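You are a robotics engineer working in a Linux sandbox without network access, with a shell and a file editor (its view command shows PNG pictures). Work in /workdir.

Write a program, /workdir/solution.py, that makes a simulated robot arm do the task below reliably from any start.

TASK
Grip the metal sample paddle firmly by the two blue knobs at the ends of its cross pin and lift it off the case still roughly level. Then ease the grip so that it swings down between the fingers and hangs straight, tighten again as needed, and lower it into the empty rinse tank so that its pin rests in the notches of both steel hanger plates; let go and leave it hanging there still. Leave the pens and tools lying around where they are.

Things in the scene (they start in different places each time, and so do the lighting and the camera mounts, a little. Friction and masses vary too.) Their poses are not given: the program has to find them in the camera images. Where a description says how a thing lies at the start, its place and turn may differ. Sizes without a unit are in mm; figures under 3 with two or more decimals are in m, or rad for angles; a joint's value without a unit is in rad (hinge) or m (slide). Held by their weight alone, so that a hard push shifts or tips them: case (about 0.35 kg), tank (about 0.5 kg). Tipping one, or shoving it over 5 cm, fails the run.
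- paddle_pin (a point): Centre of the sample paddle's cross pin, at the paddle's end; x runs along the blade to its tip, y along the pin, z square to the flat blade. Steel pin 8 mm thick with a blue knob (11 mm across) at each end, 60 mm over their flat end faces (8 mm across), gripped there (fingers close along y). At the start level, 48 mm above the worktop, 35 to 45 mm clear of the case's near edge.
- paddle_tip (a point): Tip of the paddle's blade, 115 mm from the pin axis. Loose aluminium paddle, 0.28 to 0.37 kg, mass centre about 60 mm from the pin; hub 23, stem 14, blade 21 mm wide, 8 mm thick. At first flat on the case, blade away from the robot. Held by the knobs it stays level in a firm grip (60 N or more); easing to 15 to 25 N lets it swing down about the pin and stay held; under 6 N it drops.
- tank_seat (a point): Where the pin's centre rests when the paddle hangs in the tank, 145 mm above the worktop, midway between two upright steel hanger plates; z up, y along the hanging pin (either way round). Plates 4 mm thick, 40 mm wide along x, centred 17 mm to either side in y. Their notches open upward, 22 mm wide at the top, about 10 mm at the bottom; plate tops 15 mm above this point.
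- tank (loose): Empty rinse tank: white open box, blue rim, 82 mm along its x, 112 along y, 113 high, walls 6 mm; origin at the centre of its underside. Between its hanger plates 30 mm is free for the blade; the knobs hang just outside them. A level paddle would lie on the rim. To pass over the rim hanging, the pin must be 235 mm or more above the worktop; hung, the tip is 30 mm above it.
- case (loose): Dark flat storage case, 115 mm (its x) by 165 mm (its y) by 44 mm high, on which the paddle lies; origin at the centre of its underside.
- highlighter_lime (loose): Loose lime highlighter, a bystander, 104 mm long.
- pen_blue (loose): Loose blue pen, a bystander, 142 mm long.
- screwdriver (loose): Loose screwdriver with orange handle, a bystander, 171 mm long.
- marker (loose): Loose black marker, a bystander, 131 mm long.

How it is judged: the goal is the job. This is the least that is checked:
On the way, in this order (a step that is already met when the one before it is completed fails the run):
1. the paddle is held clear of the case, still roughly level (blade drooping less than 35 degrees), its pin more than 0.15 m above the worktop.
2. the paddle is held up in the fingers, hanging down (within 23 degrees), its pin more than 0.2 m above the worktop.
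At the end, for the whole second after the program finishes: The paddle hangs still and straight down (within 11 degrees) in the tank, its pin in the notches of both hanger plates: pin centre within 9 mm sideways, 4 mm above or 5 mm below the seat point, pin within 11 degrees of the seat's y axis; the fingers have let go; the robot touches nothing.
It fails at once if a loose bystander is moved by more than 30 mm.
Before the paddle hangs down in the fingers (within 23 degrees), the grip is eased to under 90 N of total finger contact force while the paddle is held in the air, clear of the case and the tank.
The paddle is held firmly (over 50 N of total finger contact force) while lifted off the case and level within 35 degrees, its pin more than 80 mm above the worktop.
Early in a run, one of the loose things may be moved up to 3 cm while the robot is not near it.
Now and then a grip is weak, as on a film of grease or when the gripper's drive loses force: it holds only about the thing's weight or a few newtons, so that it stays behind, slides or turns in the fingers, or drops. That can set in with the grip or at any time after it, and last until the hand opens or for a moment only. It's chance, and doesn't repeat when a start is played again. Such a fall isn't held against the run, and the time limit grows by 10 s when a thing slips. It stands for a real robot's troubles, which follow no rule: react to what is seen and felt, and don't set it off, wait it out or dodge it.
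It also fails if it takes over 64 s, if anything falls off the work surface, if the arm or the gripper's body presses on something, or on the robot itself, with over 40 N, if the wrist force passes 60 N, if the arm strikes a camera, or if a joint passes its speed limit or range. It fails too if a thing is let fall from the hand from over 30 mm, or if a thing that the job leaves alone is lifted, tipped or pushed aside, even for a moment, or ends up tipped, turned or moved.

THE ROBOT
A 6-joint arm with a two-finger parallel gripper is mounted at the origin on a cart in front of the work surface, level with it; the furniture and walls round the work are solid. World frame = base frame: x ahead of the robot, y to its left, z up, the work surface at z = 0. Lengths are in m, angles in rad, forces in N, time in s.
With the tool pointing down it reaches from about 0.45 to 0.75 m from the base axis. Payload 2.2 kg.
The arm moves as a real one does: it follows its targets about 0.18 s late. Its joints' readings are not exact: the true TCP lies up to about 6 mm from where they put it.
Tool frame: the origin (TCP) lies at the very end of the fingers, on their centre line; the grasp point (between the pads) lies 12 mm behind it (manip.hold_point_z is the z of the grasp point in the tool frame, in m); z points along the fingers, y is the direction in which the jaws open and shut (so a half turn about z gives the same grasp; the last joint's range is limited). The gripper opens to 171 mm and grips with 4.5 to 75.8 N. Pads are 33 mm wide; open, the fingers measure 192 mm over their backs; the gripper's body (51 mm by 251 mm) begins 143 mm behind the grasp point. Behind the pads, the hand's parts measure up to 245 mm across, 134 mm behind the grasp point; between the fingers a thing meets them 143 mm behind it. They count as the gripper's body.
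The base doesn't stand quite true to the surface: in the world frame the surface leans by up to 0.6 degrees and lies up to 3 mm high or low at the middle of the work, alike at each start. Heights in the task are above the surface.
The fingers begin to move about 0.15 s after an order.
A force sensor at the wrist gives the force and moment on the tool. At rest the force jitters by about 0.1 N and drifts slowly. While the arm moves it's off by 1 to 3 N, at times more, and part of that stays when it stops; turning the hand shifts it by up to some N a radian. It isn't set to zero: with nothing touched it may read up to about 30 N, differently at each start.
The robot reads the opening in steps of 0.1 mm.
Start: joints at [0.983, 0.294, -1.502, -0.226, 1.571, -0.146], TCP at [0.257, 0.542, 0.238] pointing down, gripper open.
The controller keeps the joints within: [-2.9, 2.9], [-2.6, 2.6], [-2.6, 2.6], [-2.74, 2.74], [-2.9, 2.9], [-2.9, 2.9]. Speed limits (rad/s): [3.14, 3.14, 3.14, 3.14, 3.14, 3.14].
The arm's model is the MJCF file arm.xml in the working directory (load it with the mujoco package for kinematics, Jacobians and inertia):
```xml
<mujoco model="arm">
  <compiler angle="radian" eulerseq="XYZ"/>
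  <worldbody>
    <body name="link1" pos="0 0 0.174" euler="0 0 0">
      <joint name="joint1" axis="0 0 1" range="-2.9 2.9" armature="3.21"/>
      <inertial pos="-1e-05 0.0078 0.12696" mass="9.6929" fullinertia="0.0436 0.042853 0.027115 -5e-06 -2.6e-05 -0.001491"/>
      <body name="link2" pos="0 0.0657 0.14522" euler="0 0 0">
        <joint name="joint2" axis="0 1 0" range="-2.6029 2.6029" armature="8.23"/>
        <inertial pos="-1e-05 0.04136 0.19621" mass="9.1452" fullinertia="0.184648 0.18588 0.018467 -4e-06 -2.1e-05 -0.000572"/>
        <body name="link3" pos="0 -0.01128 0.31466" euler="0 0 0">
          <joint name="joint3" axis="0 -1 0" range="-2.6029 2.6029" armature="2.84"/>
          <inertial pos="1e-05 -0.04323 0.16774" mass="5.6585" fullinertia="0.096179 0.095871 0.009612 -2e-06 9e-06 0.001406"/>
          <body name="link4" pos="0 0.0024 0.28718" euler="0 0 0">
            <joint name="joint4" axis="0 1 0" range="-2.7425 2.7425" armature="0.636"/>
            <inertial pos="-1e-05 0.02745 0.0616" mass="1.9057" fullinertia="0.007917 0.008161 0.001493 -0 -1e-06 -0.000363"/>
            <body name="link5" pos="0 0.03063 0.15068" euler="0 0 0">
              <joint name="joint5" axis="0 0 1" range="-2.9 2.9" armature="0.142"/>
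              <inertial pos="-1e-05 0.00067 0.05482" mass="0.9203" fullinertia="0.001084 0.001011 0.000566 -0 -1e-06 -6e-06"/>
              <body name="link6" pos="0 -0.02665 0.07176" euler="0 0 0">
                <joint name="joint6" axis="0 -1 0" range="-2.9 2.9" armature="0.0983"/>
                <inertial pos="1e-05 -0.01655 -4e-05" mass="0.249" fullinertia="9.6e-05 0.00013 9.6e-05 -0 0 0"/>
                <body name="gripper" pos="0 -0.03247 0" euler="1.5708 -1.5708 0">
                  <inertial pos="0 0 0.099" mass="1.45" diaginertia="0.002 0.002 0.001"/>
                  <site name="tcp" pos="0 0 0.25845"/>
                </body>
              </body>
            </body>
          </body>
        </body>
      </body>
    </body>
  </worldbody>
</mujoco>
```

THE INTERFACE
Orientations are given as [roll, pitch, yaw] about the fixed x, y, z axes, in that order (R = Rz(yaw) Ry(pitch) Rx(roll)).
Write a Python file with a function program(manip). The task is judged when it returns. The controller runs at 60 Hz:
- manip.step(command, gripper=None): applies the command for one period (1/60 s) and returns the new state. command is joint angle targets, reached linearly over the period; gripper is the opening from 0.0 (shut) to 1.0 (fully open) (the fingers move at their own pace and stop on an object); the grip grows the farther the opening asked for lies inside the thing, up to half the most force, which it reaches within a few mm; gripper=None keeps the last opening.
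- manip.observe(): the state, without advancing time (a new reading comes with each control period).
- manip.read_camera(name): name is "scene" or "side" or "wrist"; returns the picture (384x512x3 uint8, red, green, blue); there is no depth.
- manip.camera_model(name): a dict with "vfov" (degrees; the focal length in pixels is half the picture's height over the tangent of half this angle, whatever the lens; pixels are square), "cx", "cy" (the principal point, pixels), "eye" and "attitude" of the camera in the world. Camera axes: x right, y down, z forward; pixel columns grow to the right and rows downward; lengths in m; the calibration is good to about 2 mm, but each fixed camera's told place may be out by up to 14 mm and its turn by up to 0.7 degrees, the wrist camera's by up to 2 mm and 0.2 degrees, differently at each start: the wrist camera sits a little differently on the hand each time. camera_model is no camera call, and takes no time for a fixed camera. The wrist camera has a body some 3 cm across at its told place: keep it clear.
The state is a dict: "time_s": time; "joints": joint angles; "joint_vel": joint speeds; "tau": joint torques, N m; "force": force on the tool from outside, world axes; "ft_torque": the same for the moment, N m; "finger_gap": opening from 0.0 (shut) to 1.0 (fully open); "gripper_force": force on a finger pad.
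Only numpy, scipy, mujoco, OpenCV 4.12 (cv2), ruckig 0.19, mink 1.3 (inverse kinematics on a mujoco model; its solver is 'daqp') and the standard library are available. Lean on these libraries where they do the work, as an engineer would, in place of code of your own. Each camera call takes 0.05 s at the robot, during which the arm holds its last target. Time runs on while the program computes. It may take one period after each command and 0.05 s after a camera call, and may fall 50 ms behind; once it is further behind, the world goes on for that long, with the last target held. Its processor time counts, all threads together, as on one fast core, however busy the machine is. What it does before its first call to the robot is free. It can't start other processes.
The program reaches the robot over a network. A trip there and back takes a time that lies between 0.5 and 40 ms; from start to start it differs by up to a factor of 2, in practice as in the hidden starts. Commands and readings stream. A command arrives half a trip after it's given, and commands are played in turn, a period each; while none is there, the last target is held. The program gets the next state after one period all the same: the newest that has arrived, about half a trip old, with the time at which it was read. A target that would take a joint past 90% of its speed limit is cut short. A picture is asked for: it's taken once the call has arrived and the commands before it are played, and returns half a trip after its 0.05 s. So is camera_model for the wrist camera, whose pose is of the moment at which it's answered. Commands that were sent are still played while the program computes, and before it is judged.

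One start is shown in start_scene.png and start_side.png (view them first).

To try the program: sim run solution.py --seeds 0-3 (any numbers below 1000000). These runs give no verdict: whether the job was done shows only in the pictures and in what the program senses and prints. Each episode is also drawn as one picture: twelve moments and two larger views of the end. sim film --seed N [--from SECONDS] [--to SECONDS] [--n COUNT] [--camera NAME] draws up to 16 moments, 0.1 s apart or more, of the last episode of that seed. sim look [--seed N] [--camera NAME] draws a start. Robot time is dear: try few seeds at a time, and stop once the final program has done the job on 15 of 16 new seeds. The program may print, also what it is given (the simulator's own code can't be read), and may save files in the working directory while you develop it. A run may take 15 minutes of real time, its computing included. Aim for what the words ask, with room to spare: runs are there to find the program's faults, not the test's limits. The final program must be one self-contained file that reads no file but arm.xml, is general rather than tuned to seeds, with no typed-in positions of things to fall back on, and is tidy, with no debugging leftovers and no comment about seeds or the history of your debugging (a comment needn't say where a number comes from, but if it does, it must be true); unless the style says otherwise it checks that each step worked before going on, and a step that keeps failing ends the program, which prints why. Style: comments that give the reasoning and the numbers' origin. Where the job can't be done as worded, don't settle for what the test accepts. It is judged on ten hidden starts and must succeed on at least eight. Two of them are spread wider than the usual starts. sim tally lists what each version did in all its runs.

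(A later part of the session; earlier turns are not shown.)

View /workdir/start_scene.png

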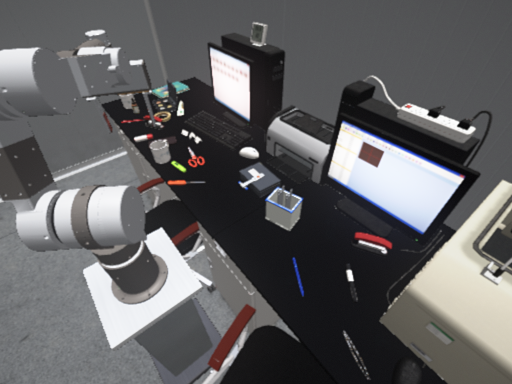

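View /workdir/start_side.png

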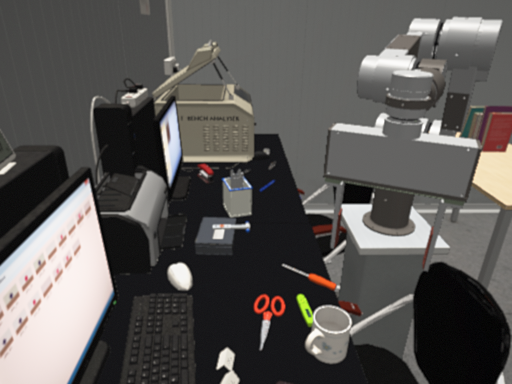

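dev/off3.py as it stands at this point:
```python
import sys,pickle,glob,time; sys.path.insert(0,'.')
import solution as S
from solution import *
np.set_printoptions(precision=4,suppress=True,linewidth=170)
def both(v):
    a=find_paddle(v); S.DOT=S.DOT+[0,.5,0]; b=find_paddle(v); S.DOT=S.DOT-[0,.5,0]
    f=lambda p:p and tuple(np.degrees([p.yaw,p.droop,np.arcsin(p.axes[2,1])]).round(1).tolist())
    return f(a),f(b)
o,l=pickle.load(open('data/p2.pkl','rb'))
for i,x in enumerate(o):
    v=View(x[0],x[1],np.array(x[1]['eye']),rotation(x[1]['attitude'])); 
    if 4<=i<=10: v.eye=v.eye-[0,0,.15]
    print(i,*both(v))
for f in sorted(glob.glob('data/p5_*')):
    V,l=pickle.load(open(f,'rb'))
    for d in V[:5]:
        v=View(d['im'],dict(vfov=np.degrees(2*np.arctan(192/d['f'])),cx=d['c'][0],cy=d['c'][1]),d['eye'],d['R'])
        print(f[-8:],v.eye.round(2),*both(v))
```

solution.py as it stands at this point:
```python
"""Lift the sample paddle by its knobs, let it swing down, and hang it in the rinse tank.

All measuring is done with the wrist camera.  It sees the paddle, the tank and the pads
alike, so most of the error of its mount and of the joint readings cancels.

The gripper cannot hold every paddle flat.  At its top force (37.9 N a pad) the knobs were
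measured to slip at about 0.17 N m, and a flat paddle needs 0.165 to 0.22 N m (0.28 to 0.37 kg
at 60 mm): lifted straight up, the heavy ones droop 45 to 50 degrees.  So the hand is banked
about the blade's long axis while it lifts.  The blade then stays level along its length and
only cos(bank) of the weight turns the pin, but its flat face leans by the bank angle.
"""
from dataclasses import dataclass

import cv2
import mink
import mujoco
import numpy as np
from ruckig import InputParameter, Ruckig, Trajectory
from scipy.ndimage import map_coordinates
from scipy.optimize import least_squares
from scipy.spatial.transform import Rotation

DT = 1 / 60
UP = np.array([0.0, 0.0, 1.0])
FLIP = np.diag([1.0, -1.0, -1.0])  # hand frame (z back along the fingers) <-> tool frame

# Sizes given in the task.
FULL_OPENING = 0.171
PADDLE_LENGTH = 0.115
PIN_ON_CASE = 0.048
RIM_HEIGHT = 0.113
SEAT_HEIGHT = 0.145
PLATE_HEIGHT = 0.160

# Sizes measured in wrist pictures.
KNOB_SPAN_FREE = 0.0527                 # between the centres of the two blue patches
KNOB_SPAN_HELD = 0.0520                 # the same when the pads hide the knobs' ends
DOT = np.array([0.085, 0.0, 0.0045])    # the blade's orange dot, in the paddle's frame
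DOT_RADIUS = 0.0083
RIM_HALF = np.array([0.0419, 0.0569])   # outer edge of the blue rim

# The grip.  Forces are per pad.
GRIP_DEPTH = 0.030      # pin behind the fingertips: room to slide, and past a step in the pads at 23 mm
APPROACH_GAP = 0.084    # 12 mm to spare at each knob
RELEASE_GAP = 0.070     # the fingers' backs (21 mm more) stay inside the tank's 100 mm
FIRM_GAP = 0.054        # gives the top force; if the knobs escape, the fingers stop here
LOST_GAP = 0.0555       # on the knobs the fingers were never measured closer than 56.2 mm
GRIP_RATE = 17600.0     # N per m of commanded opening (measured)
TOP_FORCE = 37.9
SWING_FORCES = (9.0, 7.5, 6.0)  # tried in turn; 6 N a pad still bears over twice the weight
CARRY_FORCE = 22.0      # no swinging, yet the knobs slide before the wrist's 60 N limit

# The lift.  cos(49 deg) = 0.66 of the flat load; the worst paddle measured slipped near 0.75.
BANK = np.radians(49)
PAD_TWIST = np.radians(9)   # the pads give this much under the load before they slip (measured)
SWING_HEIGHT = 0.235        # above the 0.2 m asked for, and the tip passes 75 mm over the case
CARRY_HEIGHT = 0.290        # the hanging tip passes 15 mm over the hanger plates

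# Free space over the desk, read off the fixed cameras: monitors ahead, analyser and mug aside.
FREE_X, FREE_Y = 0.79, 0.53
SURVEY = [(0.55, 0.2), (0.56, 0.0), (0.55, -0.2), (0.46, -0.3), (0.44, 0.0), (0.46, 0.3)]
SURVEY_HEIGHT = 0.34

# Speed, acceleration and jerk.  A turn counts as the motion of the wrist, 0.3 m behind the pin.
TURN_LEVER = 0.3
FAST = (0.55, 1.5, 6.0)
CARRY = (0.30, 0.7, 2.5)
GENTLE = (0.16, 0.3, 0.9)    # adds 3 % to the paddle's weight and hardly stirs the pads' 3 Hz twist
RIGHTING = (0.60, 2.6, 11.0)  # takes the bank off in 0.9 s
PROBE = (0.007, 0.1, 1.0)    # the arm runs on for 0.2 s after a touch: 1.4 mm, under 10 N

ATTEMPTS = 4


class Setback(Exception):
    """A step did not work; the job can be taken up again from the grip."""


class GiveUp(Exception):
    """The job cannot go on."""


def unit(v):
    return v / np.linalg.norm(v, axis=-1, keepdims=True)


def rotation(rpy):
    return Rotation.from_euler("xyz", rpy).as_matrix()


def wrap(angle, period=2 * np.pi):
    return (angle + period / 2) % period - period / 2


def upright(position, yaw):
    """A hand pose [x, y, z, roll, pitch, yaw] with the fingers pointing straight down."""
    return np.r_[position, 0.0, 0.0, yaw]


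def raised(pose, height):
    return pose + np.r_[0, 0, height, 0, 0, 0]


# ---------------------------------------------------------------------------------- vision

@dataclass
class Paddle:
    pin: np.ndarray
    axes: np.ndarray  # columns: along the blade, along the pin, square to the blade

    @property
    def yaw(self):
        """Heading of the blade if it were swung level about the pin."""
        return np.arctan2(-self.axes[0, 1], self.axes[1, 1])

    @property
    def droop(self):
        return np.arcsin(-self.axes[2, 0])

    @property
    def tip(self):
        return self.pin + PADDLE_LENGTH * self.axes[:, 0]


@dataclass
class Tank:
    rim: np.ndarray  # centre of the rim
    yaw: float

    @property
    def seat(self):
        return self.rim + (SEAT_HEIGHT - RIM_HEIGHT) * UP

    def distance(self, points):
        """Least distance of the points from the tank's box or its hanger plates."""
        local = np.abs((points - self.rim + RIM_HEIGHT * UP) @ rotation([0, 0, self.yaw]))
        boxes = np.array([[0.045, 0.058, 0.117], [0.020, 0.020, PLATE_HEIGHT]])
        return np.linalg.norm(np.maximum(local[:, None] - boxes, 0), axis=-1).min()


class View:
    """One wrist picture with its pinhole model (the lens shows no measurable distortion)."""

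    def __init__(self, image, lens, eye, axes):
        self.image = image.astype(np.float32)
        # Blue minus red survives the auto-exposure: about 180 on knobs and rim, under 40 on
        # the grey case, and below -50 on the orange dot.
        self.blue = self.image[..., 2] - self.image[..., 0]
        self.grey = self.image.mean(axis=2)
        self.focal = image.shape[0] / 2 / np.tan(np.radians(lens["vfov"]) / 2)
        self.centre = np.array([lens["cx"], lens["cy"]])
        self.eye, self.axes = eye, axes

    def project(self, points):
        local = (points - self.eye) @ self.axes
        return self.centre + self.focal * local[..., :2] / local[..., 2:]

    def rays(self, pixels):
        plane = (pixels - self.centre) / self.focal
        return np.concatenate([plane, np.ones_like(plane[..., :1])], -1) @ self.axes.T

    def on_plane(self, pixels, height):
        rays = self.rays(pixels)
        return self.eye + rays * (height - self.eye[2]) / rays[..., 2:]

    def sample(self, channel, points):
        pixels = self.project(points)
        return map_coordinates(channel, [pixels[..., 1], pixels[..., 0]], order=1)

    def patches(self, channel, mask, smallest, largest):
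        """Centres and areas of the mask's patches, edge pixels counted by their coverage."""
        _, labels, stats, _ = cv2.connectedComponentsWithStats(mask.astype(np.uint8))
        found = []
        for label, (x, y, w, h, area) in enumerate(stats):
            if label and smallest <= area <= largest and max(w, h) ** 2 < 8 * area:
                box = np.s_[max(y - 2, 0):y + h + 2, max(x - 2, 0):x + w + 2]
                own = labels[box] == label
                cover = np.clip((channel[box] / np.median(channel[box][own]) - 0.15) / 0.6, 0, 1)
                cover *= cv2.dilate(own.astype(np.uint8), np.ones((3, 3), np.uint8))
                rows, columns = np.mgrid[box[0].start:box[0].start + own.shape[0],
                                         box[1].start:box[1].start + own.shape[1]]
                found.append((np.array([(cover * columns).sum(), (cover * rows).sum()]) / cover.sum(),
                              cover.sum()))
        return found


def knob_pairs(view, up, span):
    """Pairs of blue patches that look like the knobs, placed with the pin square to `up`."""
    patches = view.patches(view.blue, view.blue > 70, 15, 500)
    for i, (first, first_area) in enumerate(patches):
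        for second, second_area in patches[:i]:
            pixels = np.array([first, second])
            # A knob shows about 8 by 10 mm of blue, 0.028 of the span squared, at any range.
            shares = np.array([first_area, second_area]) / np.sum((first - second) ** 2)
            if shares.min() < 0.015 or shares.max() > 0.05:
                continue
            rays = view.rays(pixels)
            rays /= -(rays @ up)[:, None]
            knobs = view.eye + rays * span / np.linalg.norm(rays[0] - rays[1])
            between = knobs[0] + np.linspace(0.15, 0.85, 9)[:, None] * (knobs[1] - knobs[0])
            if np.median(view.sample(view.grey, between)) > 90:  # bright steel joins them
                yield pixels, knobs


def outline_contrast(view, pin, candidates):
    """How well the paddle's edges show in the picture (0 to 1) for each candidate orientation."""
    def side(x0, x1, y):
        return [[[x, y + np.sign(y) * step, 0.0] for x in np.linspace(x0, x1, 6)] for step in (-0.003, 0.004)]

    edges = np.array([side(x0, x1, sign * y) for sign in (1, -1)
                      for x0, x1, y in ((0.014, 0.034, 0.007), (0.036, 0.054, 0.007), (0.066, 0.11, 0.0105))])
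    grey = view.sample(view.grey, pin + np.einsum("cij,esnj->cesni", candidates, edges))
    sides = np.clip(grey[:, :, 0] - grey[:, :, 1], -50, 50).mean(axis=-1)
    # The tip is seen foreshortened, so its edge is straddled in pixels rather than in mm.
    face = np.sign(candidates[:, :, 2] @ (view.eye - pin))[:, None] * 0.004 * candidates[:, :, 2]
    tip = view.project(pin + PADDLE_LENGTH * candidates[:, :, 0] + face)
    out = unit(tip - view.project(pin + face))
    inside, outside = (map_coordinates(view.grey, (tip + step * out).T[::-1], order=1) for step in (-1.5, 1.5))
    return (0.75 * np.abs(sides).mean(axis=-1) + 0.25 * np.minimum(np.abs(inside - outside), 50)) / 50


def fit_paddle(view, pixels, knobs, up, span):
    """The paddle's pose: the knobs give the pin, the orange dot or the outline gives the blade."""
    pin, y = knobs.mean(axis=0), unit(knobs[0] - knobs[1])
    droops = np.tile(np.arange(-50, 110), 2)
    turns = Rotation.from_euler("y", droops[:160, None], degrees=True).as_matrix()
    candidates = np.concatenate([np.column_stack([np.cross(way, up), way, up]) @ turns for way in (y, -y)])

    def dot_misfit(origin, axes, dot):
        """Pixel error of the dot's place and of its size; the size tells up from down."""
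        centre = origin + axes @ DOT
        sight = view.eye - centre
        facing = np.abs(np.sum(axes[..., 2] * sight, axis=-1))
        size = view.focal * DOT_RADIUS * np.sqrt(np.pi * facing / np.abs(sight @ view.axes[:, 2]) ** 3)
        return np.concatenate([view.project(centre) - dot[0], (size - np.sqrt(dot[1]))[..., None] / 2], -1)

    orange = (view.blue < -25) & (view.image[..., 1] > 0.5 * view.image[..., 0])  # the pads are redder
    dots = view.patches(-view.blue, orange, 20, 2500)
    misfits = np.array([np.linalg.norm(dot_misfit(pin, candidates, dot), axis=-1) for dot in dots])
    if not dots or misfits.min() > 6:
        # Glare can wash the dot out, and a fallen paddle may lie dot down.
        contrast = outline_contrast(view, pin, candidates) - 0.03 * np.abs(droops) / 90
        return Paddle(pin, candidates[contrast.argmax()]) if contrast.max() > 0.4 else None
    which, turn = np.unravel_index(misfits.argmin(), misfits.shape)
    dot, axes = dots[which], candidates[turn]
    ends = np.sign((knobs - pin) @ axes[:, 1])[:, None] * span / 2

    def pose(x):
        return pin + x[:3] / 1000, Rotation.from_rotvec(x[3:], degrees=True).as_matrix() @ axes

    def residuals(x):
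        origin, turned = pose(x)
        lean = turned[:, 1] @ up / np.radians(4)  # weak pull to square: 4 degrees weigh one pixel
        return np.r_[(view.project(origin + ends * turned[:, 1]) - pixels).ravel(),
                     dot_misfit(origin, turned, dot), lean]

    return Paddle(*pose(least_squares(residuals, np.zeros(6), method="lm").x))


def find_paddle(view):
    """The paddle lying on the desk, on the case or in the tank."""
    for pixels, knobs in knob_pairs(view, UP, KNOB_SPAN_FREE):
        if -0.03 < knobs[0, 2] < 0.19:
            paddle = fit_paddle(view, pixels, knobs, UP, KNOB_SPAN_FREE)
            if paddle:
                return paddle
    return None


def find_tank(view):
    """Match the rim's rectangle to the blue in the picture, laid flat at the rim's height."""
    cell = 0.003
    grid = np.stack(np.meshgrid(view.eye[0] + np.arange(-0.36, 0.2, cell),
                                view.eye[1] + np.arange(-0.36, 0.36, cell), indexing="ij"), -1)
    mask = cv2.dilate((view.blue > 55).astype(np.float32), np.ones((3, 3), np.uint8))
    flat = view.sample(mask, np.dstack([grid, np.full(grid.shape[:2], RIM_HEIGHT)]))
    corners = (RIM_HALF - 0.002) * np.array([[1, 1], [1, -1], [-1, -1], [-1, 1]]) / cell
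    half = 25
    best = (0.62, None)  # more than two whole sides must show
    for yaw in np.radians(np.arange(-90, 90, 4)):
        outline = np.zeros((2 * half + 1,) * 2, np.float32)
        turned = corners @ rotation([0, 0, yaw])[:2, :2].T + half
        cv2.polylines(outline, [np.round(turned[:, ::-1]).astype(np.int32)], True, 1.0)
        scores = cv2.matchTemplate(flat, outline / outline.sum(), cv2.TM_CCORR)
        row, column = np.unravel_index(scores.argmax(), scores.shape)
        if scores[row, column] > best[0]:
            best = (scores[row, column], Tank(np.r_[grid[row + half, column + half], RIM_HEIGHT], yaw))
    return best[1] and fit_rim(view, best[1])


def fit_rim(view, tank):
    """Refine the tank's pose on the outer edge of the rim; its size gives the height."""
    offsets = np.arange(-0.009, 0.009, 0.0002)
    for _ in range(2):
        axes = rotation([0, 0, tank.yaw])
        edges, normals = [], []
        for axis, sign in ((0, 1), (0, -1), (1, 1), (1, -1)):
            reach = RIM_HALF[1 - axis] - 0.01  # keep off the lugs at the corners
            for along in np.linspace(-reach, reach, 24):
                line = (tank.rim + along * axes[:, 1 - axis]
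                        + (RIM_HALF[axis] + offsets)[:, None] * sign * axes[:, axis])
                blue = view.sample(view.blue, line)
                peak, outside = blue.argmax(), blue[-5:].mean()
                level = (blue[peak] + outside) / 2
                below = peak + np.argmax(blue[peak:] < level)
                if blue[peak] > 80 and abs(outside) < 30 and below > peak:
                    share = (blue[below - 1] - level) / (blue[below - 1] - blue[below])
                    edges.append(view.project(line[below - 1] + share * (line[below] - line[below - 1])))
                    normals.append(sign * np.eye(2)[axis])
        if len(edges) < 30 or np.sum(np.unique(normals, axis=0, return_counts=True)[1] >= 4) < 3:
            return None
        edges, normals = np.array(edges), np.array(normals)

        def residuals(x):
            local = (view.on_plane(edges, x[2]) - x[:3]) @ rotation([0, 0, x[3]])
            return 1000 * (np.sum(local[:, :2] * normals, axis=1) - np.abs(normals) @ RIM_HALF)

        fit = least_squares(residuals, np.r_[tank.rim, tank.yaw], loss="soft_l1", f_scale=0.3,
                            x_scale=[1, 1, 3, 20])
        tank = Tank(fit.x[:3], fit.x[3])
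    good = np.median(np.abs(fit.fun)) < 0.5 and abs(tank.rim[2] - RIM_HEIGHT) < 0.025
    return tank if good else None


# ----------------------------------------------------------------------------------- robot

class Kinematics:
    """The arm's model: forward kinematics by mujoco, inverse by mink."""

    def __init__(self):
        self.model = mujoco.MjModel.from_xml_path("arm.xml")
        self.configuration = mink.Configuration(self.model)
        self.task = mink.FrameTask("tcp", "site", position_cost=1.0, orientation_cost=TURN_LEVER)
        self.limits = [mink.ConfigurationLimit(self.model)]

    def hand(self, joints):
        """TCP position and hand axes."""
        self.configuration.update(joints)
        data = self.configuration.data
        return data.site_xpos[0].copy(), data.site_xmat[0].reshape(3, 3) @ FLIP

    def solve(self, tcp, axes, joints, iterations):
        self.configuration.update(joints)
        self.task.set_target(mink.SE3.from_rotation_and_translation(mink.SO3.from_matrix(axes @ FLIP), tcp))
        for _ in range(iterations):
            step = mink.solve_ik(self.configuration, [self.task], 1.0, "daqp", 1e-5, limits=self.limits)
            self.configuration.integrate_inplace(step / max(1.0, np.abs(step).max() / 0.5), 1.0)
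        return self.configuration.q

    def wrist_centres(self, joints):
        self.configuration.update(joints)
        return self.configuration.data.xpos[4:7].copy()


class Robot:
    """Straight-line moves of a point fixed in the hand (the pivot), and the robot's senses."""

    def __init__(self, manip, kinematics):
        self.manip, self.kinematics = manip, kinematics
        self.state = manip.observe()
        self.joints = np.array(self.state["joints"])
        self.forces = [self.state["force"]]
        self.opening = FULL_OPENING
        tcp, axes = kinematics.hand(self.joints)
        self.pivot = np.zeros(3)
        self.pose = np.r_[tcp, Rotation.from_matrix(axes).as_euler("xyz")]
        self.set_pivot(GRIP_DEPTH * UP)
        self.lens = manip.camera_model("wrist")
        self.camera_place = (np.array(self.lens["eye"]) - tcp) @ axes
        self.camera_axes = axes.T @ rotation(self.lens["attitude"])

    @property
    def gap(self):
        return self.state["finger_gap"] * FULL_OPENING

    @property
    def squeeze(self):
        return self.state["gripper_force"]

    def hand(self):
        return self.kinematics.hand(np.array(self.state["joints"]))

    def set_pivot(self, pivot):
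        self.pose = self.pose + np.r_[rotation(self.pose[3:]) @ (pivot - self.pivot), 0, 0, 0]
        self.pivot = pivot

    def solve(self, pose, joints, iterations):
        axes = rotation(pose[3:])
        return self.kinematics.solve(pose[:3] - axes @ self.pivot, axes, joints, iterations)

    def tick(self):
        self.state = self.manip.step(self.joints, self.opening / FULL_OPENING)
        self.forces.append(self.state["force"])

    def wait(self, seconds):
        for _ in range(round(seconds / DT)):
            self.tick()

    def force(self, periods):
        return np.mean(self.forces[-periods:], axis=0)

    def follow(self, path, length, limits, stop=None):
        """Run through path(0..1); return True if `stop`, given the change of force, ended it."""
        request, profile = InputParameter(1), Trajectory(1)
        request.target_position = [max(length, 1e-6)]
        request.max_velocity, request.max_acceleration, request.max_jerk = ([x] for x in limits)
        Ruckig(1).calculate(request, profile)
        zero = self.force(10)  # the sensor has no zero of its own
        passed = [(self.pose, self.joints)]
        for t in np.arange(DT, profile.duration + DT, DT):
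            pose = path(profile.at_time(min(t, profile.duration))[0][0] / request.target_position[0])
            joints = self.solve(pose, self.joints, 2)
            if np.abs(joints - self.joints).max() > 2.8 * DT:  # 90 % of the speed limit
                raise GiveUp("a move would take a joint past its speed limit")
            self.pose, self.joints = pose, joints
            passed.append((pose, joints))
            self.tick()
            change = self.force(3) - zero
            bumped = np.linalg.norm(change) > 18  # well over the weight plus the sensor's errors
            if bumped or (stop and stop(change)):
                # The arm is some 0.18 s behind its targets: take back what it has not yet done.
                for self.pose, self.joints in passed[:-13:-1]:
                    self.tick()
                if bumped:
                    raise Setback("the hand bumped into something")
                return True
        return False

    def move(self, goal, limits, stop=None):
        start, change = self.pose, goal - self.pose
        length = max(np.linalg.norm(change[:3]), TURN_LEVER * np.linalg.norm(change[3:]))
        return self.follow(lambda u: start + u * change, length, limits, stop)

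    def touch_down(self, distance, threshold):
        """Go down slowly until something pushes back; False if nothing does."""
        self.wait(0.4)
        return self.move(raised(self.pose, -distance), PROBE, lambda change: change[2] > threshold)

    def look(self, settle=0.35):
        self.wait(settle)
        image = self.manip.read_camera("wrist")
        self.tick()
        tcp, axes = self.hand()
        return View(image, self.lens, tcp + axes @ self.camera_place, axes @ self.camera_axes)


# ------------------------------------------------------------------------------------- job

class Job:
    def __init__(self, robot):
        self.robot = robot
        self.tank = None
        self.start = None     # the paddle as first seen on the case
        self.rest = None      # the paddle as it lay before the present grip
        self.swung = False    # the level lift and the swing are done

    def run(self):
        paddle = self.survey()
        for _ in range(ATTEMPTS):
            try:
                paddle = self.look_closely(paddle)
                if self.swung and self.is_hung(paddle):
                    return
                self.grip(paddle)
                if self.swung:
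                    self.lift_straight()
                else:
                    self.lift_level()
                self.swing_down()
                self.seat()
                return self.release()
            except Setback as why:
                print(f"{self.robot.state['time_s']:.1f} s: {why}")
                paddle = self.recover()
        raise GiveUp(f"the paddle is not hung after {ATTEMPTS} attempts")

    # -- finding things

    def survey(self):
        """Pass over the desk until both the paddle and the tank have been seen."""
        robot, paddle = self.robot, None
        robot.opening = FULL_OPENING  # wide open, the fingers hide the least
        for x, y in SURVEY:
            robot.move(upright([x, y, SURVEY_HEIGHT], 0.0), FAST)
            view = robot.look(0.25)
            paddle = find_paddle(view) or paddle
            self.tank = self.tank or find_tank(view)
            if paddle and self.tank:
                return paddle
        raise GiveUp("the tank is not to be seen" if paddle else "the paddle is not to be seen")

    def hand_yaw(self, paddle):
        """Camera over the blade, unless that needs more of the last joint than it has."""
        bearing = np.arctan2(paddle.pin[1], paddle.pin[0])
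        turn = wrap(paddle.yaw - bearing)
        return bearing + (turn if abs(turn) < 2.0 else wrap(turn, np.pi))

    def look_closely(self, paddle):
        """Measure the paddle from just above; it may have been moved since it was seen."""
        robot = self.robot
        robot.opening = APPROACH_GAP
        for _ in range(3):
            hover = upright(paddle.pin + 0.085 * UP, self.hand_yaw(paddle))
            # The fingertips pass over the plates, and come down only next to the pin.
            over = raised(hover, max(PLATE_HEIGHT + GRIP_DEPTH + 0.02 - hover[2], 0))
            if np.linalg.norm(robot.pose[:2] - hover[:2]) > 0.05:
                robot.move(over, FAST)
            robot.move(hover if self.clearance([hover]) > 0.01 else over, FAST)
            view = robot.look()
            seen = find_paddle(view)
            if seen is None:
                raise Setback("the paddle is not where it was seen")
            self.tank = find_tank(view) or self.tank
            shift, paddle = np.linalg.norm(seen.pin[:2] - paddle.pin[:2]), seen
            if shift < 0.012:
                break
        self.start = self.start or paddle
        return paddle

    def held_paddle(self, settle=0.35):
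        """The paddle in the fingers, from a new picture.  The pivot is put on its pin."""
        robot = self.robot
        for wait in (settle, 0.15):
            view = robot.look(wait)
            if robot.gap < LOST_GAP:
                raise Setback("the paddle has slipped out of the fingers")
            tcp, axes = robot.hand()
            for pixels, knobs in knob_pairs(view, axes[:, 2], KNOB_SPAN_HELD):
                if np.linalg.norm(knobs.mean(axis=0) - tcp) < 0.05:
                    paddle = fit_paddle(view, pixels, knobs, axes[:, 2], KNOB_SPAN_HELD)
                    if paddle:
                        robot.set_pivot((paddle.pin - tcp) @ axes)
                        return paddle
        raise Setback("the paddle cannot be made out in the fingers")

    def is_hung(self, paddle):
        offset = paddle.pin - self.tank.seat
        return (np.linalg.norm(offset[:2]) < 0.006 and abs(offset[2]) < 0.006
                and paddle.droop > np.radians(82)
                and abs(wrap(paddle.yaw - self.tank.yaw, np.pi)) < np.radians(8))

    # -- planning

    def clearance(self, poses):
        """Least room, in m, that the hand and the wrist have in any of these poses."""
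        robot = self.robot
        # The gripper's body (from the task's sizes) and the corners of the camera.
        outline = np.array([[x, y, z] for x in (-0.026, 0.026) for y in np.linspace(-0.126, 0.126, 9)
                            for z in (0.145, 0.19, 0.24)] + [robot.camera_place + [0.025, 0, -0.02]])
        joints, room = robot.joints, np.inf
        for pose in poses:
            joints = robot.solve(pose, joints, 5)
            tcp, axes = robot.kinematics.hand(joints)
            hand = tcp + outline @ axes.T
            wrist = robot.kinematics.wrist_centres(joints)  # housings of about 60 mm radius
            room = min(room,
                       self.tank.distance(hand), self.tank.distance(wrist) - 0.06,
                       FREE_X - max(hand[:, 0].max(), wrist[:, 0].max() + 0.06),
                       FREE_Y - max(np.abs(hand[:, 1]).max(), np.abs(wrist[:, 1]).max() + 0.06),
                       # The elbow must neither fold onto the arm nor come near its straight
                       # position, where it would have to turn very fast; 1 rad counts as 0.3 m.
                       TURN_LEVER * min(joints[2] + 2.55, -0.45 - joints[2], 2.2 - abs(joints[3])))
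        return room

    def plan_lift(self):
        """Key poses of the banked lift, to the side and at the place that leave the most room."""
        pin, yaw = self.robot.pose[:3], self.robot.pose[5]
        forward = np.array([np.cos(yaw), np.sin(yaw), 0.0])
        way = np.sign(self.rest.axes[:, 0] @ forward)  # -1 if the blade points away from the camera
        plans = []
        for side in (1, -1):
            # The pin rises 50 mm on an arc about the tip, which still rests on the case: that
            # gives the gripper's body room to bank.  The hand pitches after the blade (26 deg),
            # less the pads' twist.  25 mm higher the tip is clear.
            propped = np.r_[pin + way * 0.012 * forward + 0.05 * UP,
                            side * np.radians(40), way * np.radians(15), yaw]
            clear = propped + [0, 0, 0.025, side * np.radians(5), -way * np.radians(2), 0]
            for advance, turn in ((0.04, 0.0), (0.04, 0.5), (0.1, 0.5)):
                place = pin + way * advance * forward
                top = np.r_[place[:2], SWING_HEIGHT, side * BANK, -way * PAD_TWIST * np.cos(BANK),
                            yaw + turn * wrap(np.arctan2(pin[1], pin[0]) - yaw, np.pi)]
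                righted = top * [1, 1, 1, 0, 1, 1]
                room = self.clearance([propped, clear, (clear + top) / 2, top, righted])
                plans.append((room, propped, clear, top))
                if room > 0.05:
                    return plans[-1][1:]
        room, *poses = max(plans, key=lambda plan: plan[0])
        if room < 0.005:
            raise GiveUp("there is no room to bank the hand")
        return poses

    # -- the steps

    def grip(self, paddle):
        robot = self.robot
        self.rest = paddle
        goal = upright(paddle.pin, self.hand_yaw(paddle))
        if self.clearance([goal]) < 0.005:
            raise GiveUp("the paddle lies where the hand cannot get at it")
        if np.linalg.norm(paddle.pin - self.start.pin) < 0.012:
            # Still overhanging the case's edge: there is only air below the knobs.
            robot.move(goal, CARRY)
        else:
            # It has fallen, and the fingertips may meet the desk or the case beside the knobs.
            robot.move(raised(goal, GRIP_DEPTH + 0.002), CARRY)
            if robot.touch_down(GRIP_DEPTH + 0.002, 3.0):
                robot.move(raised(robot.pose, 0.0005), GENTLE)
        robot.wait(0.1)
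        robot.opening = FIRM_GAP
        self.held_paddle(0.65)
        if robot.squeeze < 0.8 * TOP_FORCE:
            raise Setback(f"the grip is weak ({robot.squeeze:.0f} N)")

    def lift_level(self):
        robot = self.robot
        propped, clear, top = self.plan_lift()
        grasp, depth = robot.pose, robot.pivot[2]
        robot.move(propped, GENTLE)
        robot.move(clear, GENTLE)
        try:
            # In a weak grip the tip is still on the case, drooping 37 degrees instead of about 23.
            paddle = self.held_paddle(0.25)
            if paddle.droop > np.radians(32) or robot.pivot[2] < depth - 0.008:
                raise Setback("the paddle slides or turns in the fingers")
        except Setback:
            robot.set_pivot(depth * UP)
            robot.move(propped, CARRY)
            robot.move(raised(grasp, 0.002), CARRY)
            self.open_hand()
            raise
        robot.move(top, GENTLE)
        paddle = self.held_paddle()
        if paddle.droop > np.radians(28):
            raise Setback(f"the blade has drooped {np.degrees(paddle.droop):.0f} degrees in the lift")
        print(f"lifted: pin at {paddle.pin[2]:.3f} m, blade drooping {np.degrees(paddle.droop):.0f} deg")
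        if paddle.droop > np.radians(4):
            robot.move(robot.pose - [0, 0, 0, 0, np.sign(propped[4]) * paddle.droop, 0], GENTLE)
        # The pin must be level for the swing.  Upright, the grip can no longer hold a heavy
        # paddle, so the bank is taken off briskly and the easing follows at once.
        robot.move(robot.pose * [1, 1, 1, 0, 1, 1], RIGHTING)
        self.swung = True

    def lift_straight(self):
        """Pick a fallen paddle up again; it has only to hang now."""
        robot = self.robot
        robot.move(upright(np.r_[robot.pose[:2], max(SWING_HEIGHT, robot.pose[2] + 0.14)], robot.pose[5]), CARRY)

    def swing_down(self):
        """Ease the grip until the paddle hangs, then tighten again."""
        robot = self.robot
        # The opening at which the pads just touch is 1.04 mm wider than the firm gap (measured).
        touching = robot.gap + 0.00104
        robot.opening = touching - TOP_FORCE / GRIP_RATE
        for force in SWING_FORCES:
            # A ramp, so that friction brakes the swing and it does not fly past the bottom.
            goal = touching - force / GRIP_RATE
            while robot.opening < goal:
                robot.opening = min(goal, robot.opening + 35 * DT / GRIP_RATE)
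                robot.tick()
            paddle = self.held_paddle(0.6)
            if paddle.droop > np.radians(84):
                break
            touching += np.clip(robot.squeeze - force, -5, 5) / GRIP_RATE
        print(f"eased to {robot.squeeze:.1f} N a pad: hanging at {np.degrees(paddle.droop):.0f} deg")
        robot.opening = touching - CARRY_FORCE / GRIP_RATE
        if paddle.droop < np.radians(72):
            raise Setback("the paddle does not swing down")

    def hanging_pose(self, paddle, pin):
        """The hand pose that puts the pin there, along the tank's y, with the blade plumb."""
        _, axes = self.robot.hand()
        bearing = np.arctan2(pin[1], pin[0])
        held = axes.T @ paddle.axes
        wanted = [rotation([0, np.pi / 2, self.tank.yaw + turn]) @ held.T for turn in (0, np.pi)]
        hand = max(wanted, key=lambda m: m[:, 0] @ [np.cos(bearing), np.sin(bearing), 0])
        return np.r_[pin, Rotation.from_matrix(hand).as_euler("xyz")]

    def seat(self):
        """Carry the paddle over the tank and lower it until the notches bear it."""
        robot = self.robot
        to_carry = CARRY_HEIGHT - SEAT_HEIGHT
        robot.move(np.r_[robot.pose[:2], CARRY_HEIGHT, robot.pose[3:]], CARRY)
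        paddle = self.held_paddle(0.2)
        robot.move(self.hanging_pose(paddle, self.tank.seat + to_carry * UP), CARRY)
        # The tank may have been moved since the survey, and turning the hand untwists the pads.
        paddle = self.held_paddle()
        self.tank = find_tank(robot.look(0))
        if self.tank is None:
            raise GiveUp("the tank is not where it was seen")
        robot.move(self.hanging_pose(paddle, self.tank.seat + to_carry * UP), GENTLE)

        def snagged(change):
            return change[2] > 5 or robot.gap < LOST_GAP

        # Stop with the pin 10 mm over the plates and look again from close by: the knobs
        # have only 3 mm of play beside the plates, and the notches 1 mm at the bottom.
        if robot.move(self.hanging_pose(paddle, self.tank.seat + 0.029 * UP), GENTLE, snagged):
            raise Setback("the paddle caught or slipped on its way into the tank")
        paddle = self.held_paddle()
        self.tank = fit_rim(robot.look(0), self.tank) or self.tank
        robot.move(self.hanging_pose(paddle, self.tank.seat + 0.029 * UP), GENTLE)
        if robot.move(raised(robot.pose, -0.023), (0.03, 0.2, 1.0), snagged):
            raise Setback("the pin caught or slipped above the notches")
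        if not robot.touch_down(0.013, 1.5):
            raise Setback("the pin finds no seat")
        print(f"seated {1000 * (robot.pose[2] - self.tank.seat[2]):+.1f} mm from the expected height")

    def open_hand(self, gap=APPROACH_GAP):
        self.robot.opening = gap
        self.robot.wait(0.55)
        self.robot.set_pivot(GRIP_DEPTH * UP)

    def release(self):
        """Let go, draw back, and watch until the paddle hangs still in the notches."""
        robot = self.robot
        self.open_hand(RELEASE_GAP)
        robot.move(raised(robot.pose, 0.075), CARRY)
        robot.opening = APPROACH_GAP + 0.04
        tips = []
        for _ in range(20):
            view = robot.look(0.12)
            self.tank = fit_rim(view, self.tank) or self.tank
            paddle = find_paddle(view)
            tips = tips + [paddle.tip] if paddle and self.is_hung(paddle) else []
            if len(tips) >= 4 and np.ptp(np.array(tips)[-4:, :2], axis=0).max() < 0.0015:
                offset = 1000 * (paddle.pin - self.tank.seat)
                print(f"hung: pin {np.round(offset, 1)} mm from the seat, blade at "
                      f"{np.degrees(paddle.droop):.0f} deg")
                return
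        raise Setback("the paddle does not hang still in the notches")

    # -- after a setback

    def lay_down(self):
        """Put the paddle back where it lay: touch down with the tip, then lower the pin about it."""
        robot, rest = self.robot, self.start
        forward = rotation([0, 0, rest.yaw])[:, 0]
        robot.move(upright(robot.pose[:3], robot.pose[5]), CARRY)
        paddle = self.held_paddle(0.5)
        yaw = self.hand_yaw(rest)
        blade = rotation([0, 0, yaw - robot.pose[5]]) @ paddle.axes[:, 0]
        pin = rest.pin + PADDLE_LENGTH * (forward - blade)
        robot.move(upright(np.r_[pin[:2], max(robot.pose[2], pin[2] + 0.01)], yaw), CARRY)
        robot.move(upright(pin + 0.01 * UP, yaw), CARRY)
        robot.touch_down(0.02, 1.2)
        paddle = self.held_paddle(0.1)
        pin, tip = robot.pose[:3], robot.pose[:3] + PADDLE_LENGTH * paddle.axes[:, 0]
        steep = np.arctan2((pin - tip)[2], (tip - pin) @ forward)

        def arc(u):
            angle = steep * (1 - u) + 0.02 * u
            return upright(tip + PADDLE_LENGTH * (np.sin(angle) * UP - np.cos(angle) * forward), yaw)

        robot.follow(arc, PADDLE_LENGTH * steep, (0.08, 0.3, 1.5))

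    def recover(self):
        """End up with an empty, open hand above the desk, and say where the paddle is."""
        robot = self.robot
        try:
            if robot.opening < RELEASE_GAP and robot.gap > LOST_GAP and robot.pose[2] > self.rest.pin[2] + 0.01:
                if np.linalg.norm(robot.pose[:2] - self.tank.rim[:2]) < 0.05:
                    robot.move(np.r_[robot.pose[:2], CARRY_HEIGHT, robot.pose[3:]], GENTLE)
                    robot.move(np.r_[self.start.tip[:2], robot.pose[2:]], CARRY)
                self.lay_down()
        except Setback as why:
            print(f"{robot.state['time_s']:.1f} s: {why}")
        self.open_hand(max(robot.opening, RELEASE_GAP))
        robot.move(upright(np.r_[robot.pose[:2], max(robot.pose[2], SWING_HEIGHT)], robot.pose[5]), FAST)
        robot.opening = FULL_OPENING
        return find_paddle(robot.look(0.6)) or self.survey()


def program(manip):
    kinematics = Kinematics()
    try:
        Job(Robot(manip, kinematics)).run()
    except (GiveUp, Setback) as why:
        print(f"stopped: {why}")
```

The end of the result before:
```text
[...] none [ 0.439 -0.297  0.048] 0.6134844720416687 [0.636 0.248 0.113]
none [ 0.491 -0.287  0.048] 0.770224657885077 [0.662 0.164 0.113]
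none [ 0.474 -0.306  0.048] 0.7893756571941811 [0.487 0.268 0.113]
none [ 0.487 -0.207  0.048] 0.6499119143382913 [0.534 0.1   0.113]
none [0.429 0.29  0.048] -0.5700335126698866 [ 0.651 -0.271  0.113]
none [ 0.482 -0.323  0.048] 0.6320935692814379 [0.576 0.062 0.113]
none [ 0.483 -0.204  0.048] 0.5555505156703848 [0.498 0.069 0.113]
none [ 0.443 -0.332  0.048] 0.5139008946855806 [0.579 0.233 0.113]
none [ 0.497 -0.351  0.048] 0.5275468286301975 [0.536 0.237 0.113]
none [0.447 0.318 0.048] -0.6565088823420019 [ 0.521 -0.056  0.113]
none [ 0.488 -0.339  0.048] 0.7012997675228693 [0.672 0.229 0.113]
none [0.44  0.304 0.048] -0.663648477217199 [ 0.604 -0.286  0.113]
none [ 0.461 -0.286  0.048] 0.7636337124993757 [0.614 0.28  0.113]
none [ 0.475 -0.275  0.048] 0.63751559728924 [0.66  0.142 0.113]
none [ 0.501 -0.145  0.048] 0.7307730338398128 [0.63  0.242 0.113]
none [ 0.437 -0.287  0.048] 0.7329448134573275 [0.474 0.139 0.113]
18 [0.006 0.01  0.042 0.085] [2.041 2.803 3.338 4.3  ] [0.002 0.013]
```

```bash
cd /workdir; python - <<'E'
s=open('solution.py').read()
s=s.replace("""        facing = np.abs(np.sum(axes[..., 2] * sight, axis=-1))
""","""        facing = np.maximum(np.sum(axes[..., 2] * sight, axis=-1), 1e-6)
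""")
s=s.replace("(size - np.sqrt(dot[1]))[..., None] / 2], -1)","(size - np.sqrt(dot[1]))[..., None] * 0.7], -1)")
i=s.index("    def plan_lift("); j=s.index("    # -- the steps")
s=s[:i]+'''    def plan_lift(self):
        """Key poses of the banked lift, to the side and with the turn that leave the most room."""
        pin, yaw = self.robot.pose[:3], self.robot.pose[5]
        way = np.sign(np.cos(self.rest.yaw - yaw))  # -1 if the blade points away from the camera
        bearing = np.arctan2(pin[1], pin[0])
        tip = pin + way * PADDLE_LENGTH * heading(yaw)
        plans = []
        for turn, side in product((0.0, 0.4), (1, -1)):
            # The pin rises 50 mm about the tip, which still rests on the case: that gives the
            # gripper's body room to bank.  The hand pitches after the blade (26 degrees), less
            # the pads' twist.  25 mm higher the tip is clear.
            turned = yaw + turn * (bearing - yaw)
            propped = np.r_[tip - way * np.sqrt(PADDLE_LENGTH ** 2 - 0.05 ** 2) * heading(turned) + 0.05 * UP,
                            side * np.radians(40), way * np.radians(15), turned]
            clear = propped + [0, 0, 0.025, side * np.radians(5), -way * np.radians(2), 0]
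            # At mid reach and facing outward, it is mostly the wrist that takes the bank off.
            top = np.r_[0.52 * heading(0.8 * bearing) + SWING_HEIGHT * UP, side * BANK,
                        -way * PAD_TWIST * np.cos(BANK), yaw + 0.8 * (bearing - yaw)]
            room = self.clearance([propped, clear, (clear + top) / 2, top, top * [1, 1, 1, 0, 1, 1]])
            plans.append((room, propped, clear, top))
            if side < 0 and max(plan[0] for plan in plans) > 0.04:
                break
        room, *poses = max(plans, key=lambda plan: plan[0])
        if room < 0:
            raise GiveUp("there is no room to bank the hand")
        return poses

'''+s[j:]
s=s.replace("from dataclasses import dataclass\n","from dataclasses import dataclass\nfrom itertools import product\n")
s=s.replace("def wrap(","def heading(yaw):\n    return np.array([np.cos(yaw), np.sin(yaw), 0.0])\n\n\ndef wrap(")
s=s.replace("rotation([0, 0, rest.yaw])[:, 0]","heading(rest.yaw)").replace("[np.cos(bearing), np.sin(bearing), 0])","heading(bearing))")
open('solution.py','w').write(s)
E
python dev/off3.py | sed -n 5,17p; python dev/mc.py 1; python dev/mc.py 1.25
```

```text
4 (-29.8, 48.5, 0.8) (-29.6, 52.0, 0.0)
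5 (-29.8, 48.5, 0.9) (-29.6, 52.0, 0.0)
6 (-29.2, 78.4, 0.6) (-29.0, 82.0, 0.0)
7 (-29.4, 87.7, 1.2) (151.0, 86.0, 0.0)
8 (-29.4, 88.8, 0.9) (150.9, 87.0, 0.0)
9 (-29.4, 88.9, 1.0) (150.9, 86.0, 0.0)
10 (12.7, 88.9, 1.0) (-167.0, 85.0, 0.0)
11 (12.6, 88.9, 1.0) (-167.0, 65.0, 0.0)
12 (12.6, 88.9, 1.0) (13.0, 78.0, 0.0)
13 (12.6, 89.1, 0.9) (12.9, 76.0, 0.0)
14 (12.0, 89.7, 0.3) (12.1, 80.0, 0.0)
15 (12.1, 89.6, 0.4) (12.2, 78.0, 0.0)
16 (12.0, 89.6, 0.3) (12.1, 78.0, 0.0)
0 [0.04  0.048 0.07  0.114] [1.945 2.027 2.08  2.104] [0.004 0.009]
0 [0.039 0.046 0.064 0.11 ] [1.939 2.049 2.137 2.166] [0.004 0.009]
```

```bash
cd /workdir; python - <<'E'
s=open('solution.py').read()
s=s.replace("""            top = np.r_[0.52 * heading(0.8 * bearing) + SWING_HEIGHT * UP, side * BANK,""","""            top = np.r_[self.swing_place(0.52 * heading(0.8 * bearing)), side * BANK,""")
s=s.replace("""    def plan_lift(self):""",'''    def swing_place(self, below):
        """Where to swing above a point: low, in case the paddle falls, unless the tank is near."""
        near = np.linalg.norm(below[:2] - self.tank.rim[:2]) < PADDLE_LENGTH + 0.03
        return np.r_[below[:2], CARRY_HEIGHT if near else SWING_HEIGHT]

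    def plan_lift(self):''')
s=s.replace("upright(np.r_[robot.pose[:2], max(SWING_HEIGHT, robot.pose[2] + 0.14)], robot.pose[5])","upright(self.swing_place(robot.pose), robot.pose[5])")
open('solution.py','w').write(s)
E
cat > dev/wrap.py <<'E'
import sys,pickle,os,importlib.util
import numpy as np
spec=importlib.util.spec_from_file_location('solution','/workdir/solution.py'); S=importlib.util.module_from_spec(spec); sys.modules['solution']=S; spec.loader.exec_module(S)
CFG=eval(open('/workdir/dev/cfg.txt').read())
class W:
    def __init__(s,m): s.m=m; s.log=[]; s.ims=[]; s.until=-1; s.t=0; s.at=None; s.g=None
    def observe(s): return s.m.observe()
    def camera_model(s,n): return s.m.camera_model(n)
    def read_camera(s,n): return s.m.read_camera(n)
    def step(s,c,g=None):
        if s.at is not None and s.at<=s.t<s.at+CFG['dur'] and g<.066/.171: g=CFG['gap']/.171
        st=s.m.step(c,g); s.t=st['time_s']; s.log.append((np.array(c),g,st)); return st
def program(manip):
    np.set_printoptions(precision=1,suppress=True,linewidth=170)
    w=W(manip); look=S.Robot.look; hp=S.Job.held_paddle
    def look2(r,*a):
        v=look(r,*a); w.ims.append((w.t,v.image.astype('u1'),r.lens,v.eye,v.axes,r.hand())); return v
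    def hp2(j,*a):
        p=hp(j,*a); r=j.robot
        print('  %.1f held z %.3f droop %.1f lean %.1f pivot'%(w.t,p.pin[2],np.degrees(p.droop),np.degrees(np.arcsin(p.axes[2,1]))),r.pivot*1000,'gap %.1f F %.1f'%(r.gap*1000,r.squeeze),'rpy',np.degrees(r.pose[3:])); return p
    S.Robot.look=look2; S.Job.held_paddle=hp2
    for name in ('survey','look_closely','grip','lift_level','lift_straight','swing_down','seat','release','lay_down','recover'):
        def mk(name,f):
            def g(j,*a):
                if CFG.get('phase')==name and w.at is None: w.at=w.t+CFG['delay']
                r=f(j,*a)
                print('%.1f %s done'%(w.t,name),*((r.pin*1000,np.degrees([r.yaw,r.droop]),'tank',j.tank.rim*1000,round(np.degrees(j.tank.yaw),1)) if r else ())); return r
            return g
        setattr(S.Job,name,mk(name,getattr(S.Job,name)))
    try: S.program(w)
    finally:
        n=len(os.listdir('/workdir/data')); f='/workdir/data/r%d_%d.pkl'%(n,abs(w.log[0][2]['force'][0])*100); pickle.dump((w.ims,w.log),open(f,'wb')); print(f)
E
echo "{}" > dev/cfg.txt; sim run dev/wrap.py --seeds 5
```

```text
seed 5: ran (20.02 s)
  peaks (forces smoothed over 0.04 s; joint_speed as a share of its limit): {'wrist_N': 4.91, 'joint_speed': 0.5}
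  printed:
    3.2 survey done [454.8 -79.7  46.7] [-26.4   2.3] tank [601.2 132.2 113.7] -20.8
    5.4 look_closely done [455.2 -80.2  47.7] [-26.4   3.6] tank [601.2 132.2 113.7] -20.8
      7.3 held z 0.048 droop 1.4 lean 0.6 pivot [ 0.1 -1.5 29.8] gap 57.9 F 37.9 rpy [  0.    0.  -26.4]
    7.3 grip done
      10.9 held z 0.122 droop 17.7 lean 44.1 pivot [-0.4 -1.4 28.5] gap 57.9 F 37.9 rpy [ 45.   13.  -26.4]
      13.0 held z 0.234 droop -1.2 lean 48.6 pivot [-0.4 -1.4 27.9] gap 57.9 F 37.9 rpy [ 49.   -5.9 -13.4]
    lifted: pin at 0.234 m, blade drooping -1 deg
    13.9 lift_level done
      15.5 held z 0.235 droop 84.4 lean -0.3 pivot [-1.1 -1.4 28.7] gap 58.7 F 11.7 rpy [  0.   -5.9 -13.4]
    eased to 11.7 N a pad: hanging at 84 deg
    15.5 swing_down done
      16.7 held z 0.288 droop 83.7 lean -0.2 pivot [-1.4 -1.5 27.9] gap 58.2 F 25.4 rpy [  0.   -5.9 -13.4]
      18.6 held z 0.291 droop 88.4 lean 0.0 pivot [-1.6 -1.6 27.7] gap 58.2 F 25.4 rpy [  0.3   0.5 -20.6]
    stopped: the tank is not where it was seen
    /workdir/data/r12_182.pkl
seed 5 drawn, picture: /workdir/pics/film_21_5.png
1 run
```

```bash
cd /workdir; cat > dev/show.py <<'E'
import sys,pickle,cv2,numpy as np
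ims,log=pickle.load(open(sys.argv[1],'rb')); a,b=(float(x) for x in sys.argv[2:4]) if len(sys.argv)>2 else (0,99)
t=[]
for x in ims:
    if a<=x[0]<=b:
        i=x[1][...,::-1].copy(); cv2.putText(i,'%.1f'%x[0],(5,20),0,.6,(0,255,255),2); t.append(i)
t=t[:12]
while len(t)%3: t.append(t[0]*0)
cv2.imwrite('m.png',np.vstack([np.hstack(t[i:i+3]) for i in range(0,len(t),3)]))
E
python dev/show.py data/r12_182.pkl 7 30; sim film --seed 5 --from 12.6 --to 15.6 --n 16 --camera side
```

View /workdir/m.png

View /workdir/pics/film_21_5.png

```text
picture: /workdir/pics/part_1_5.png
```

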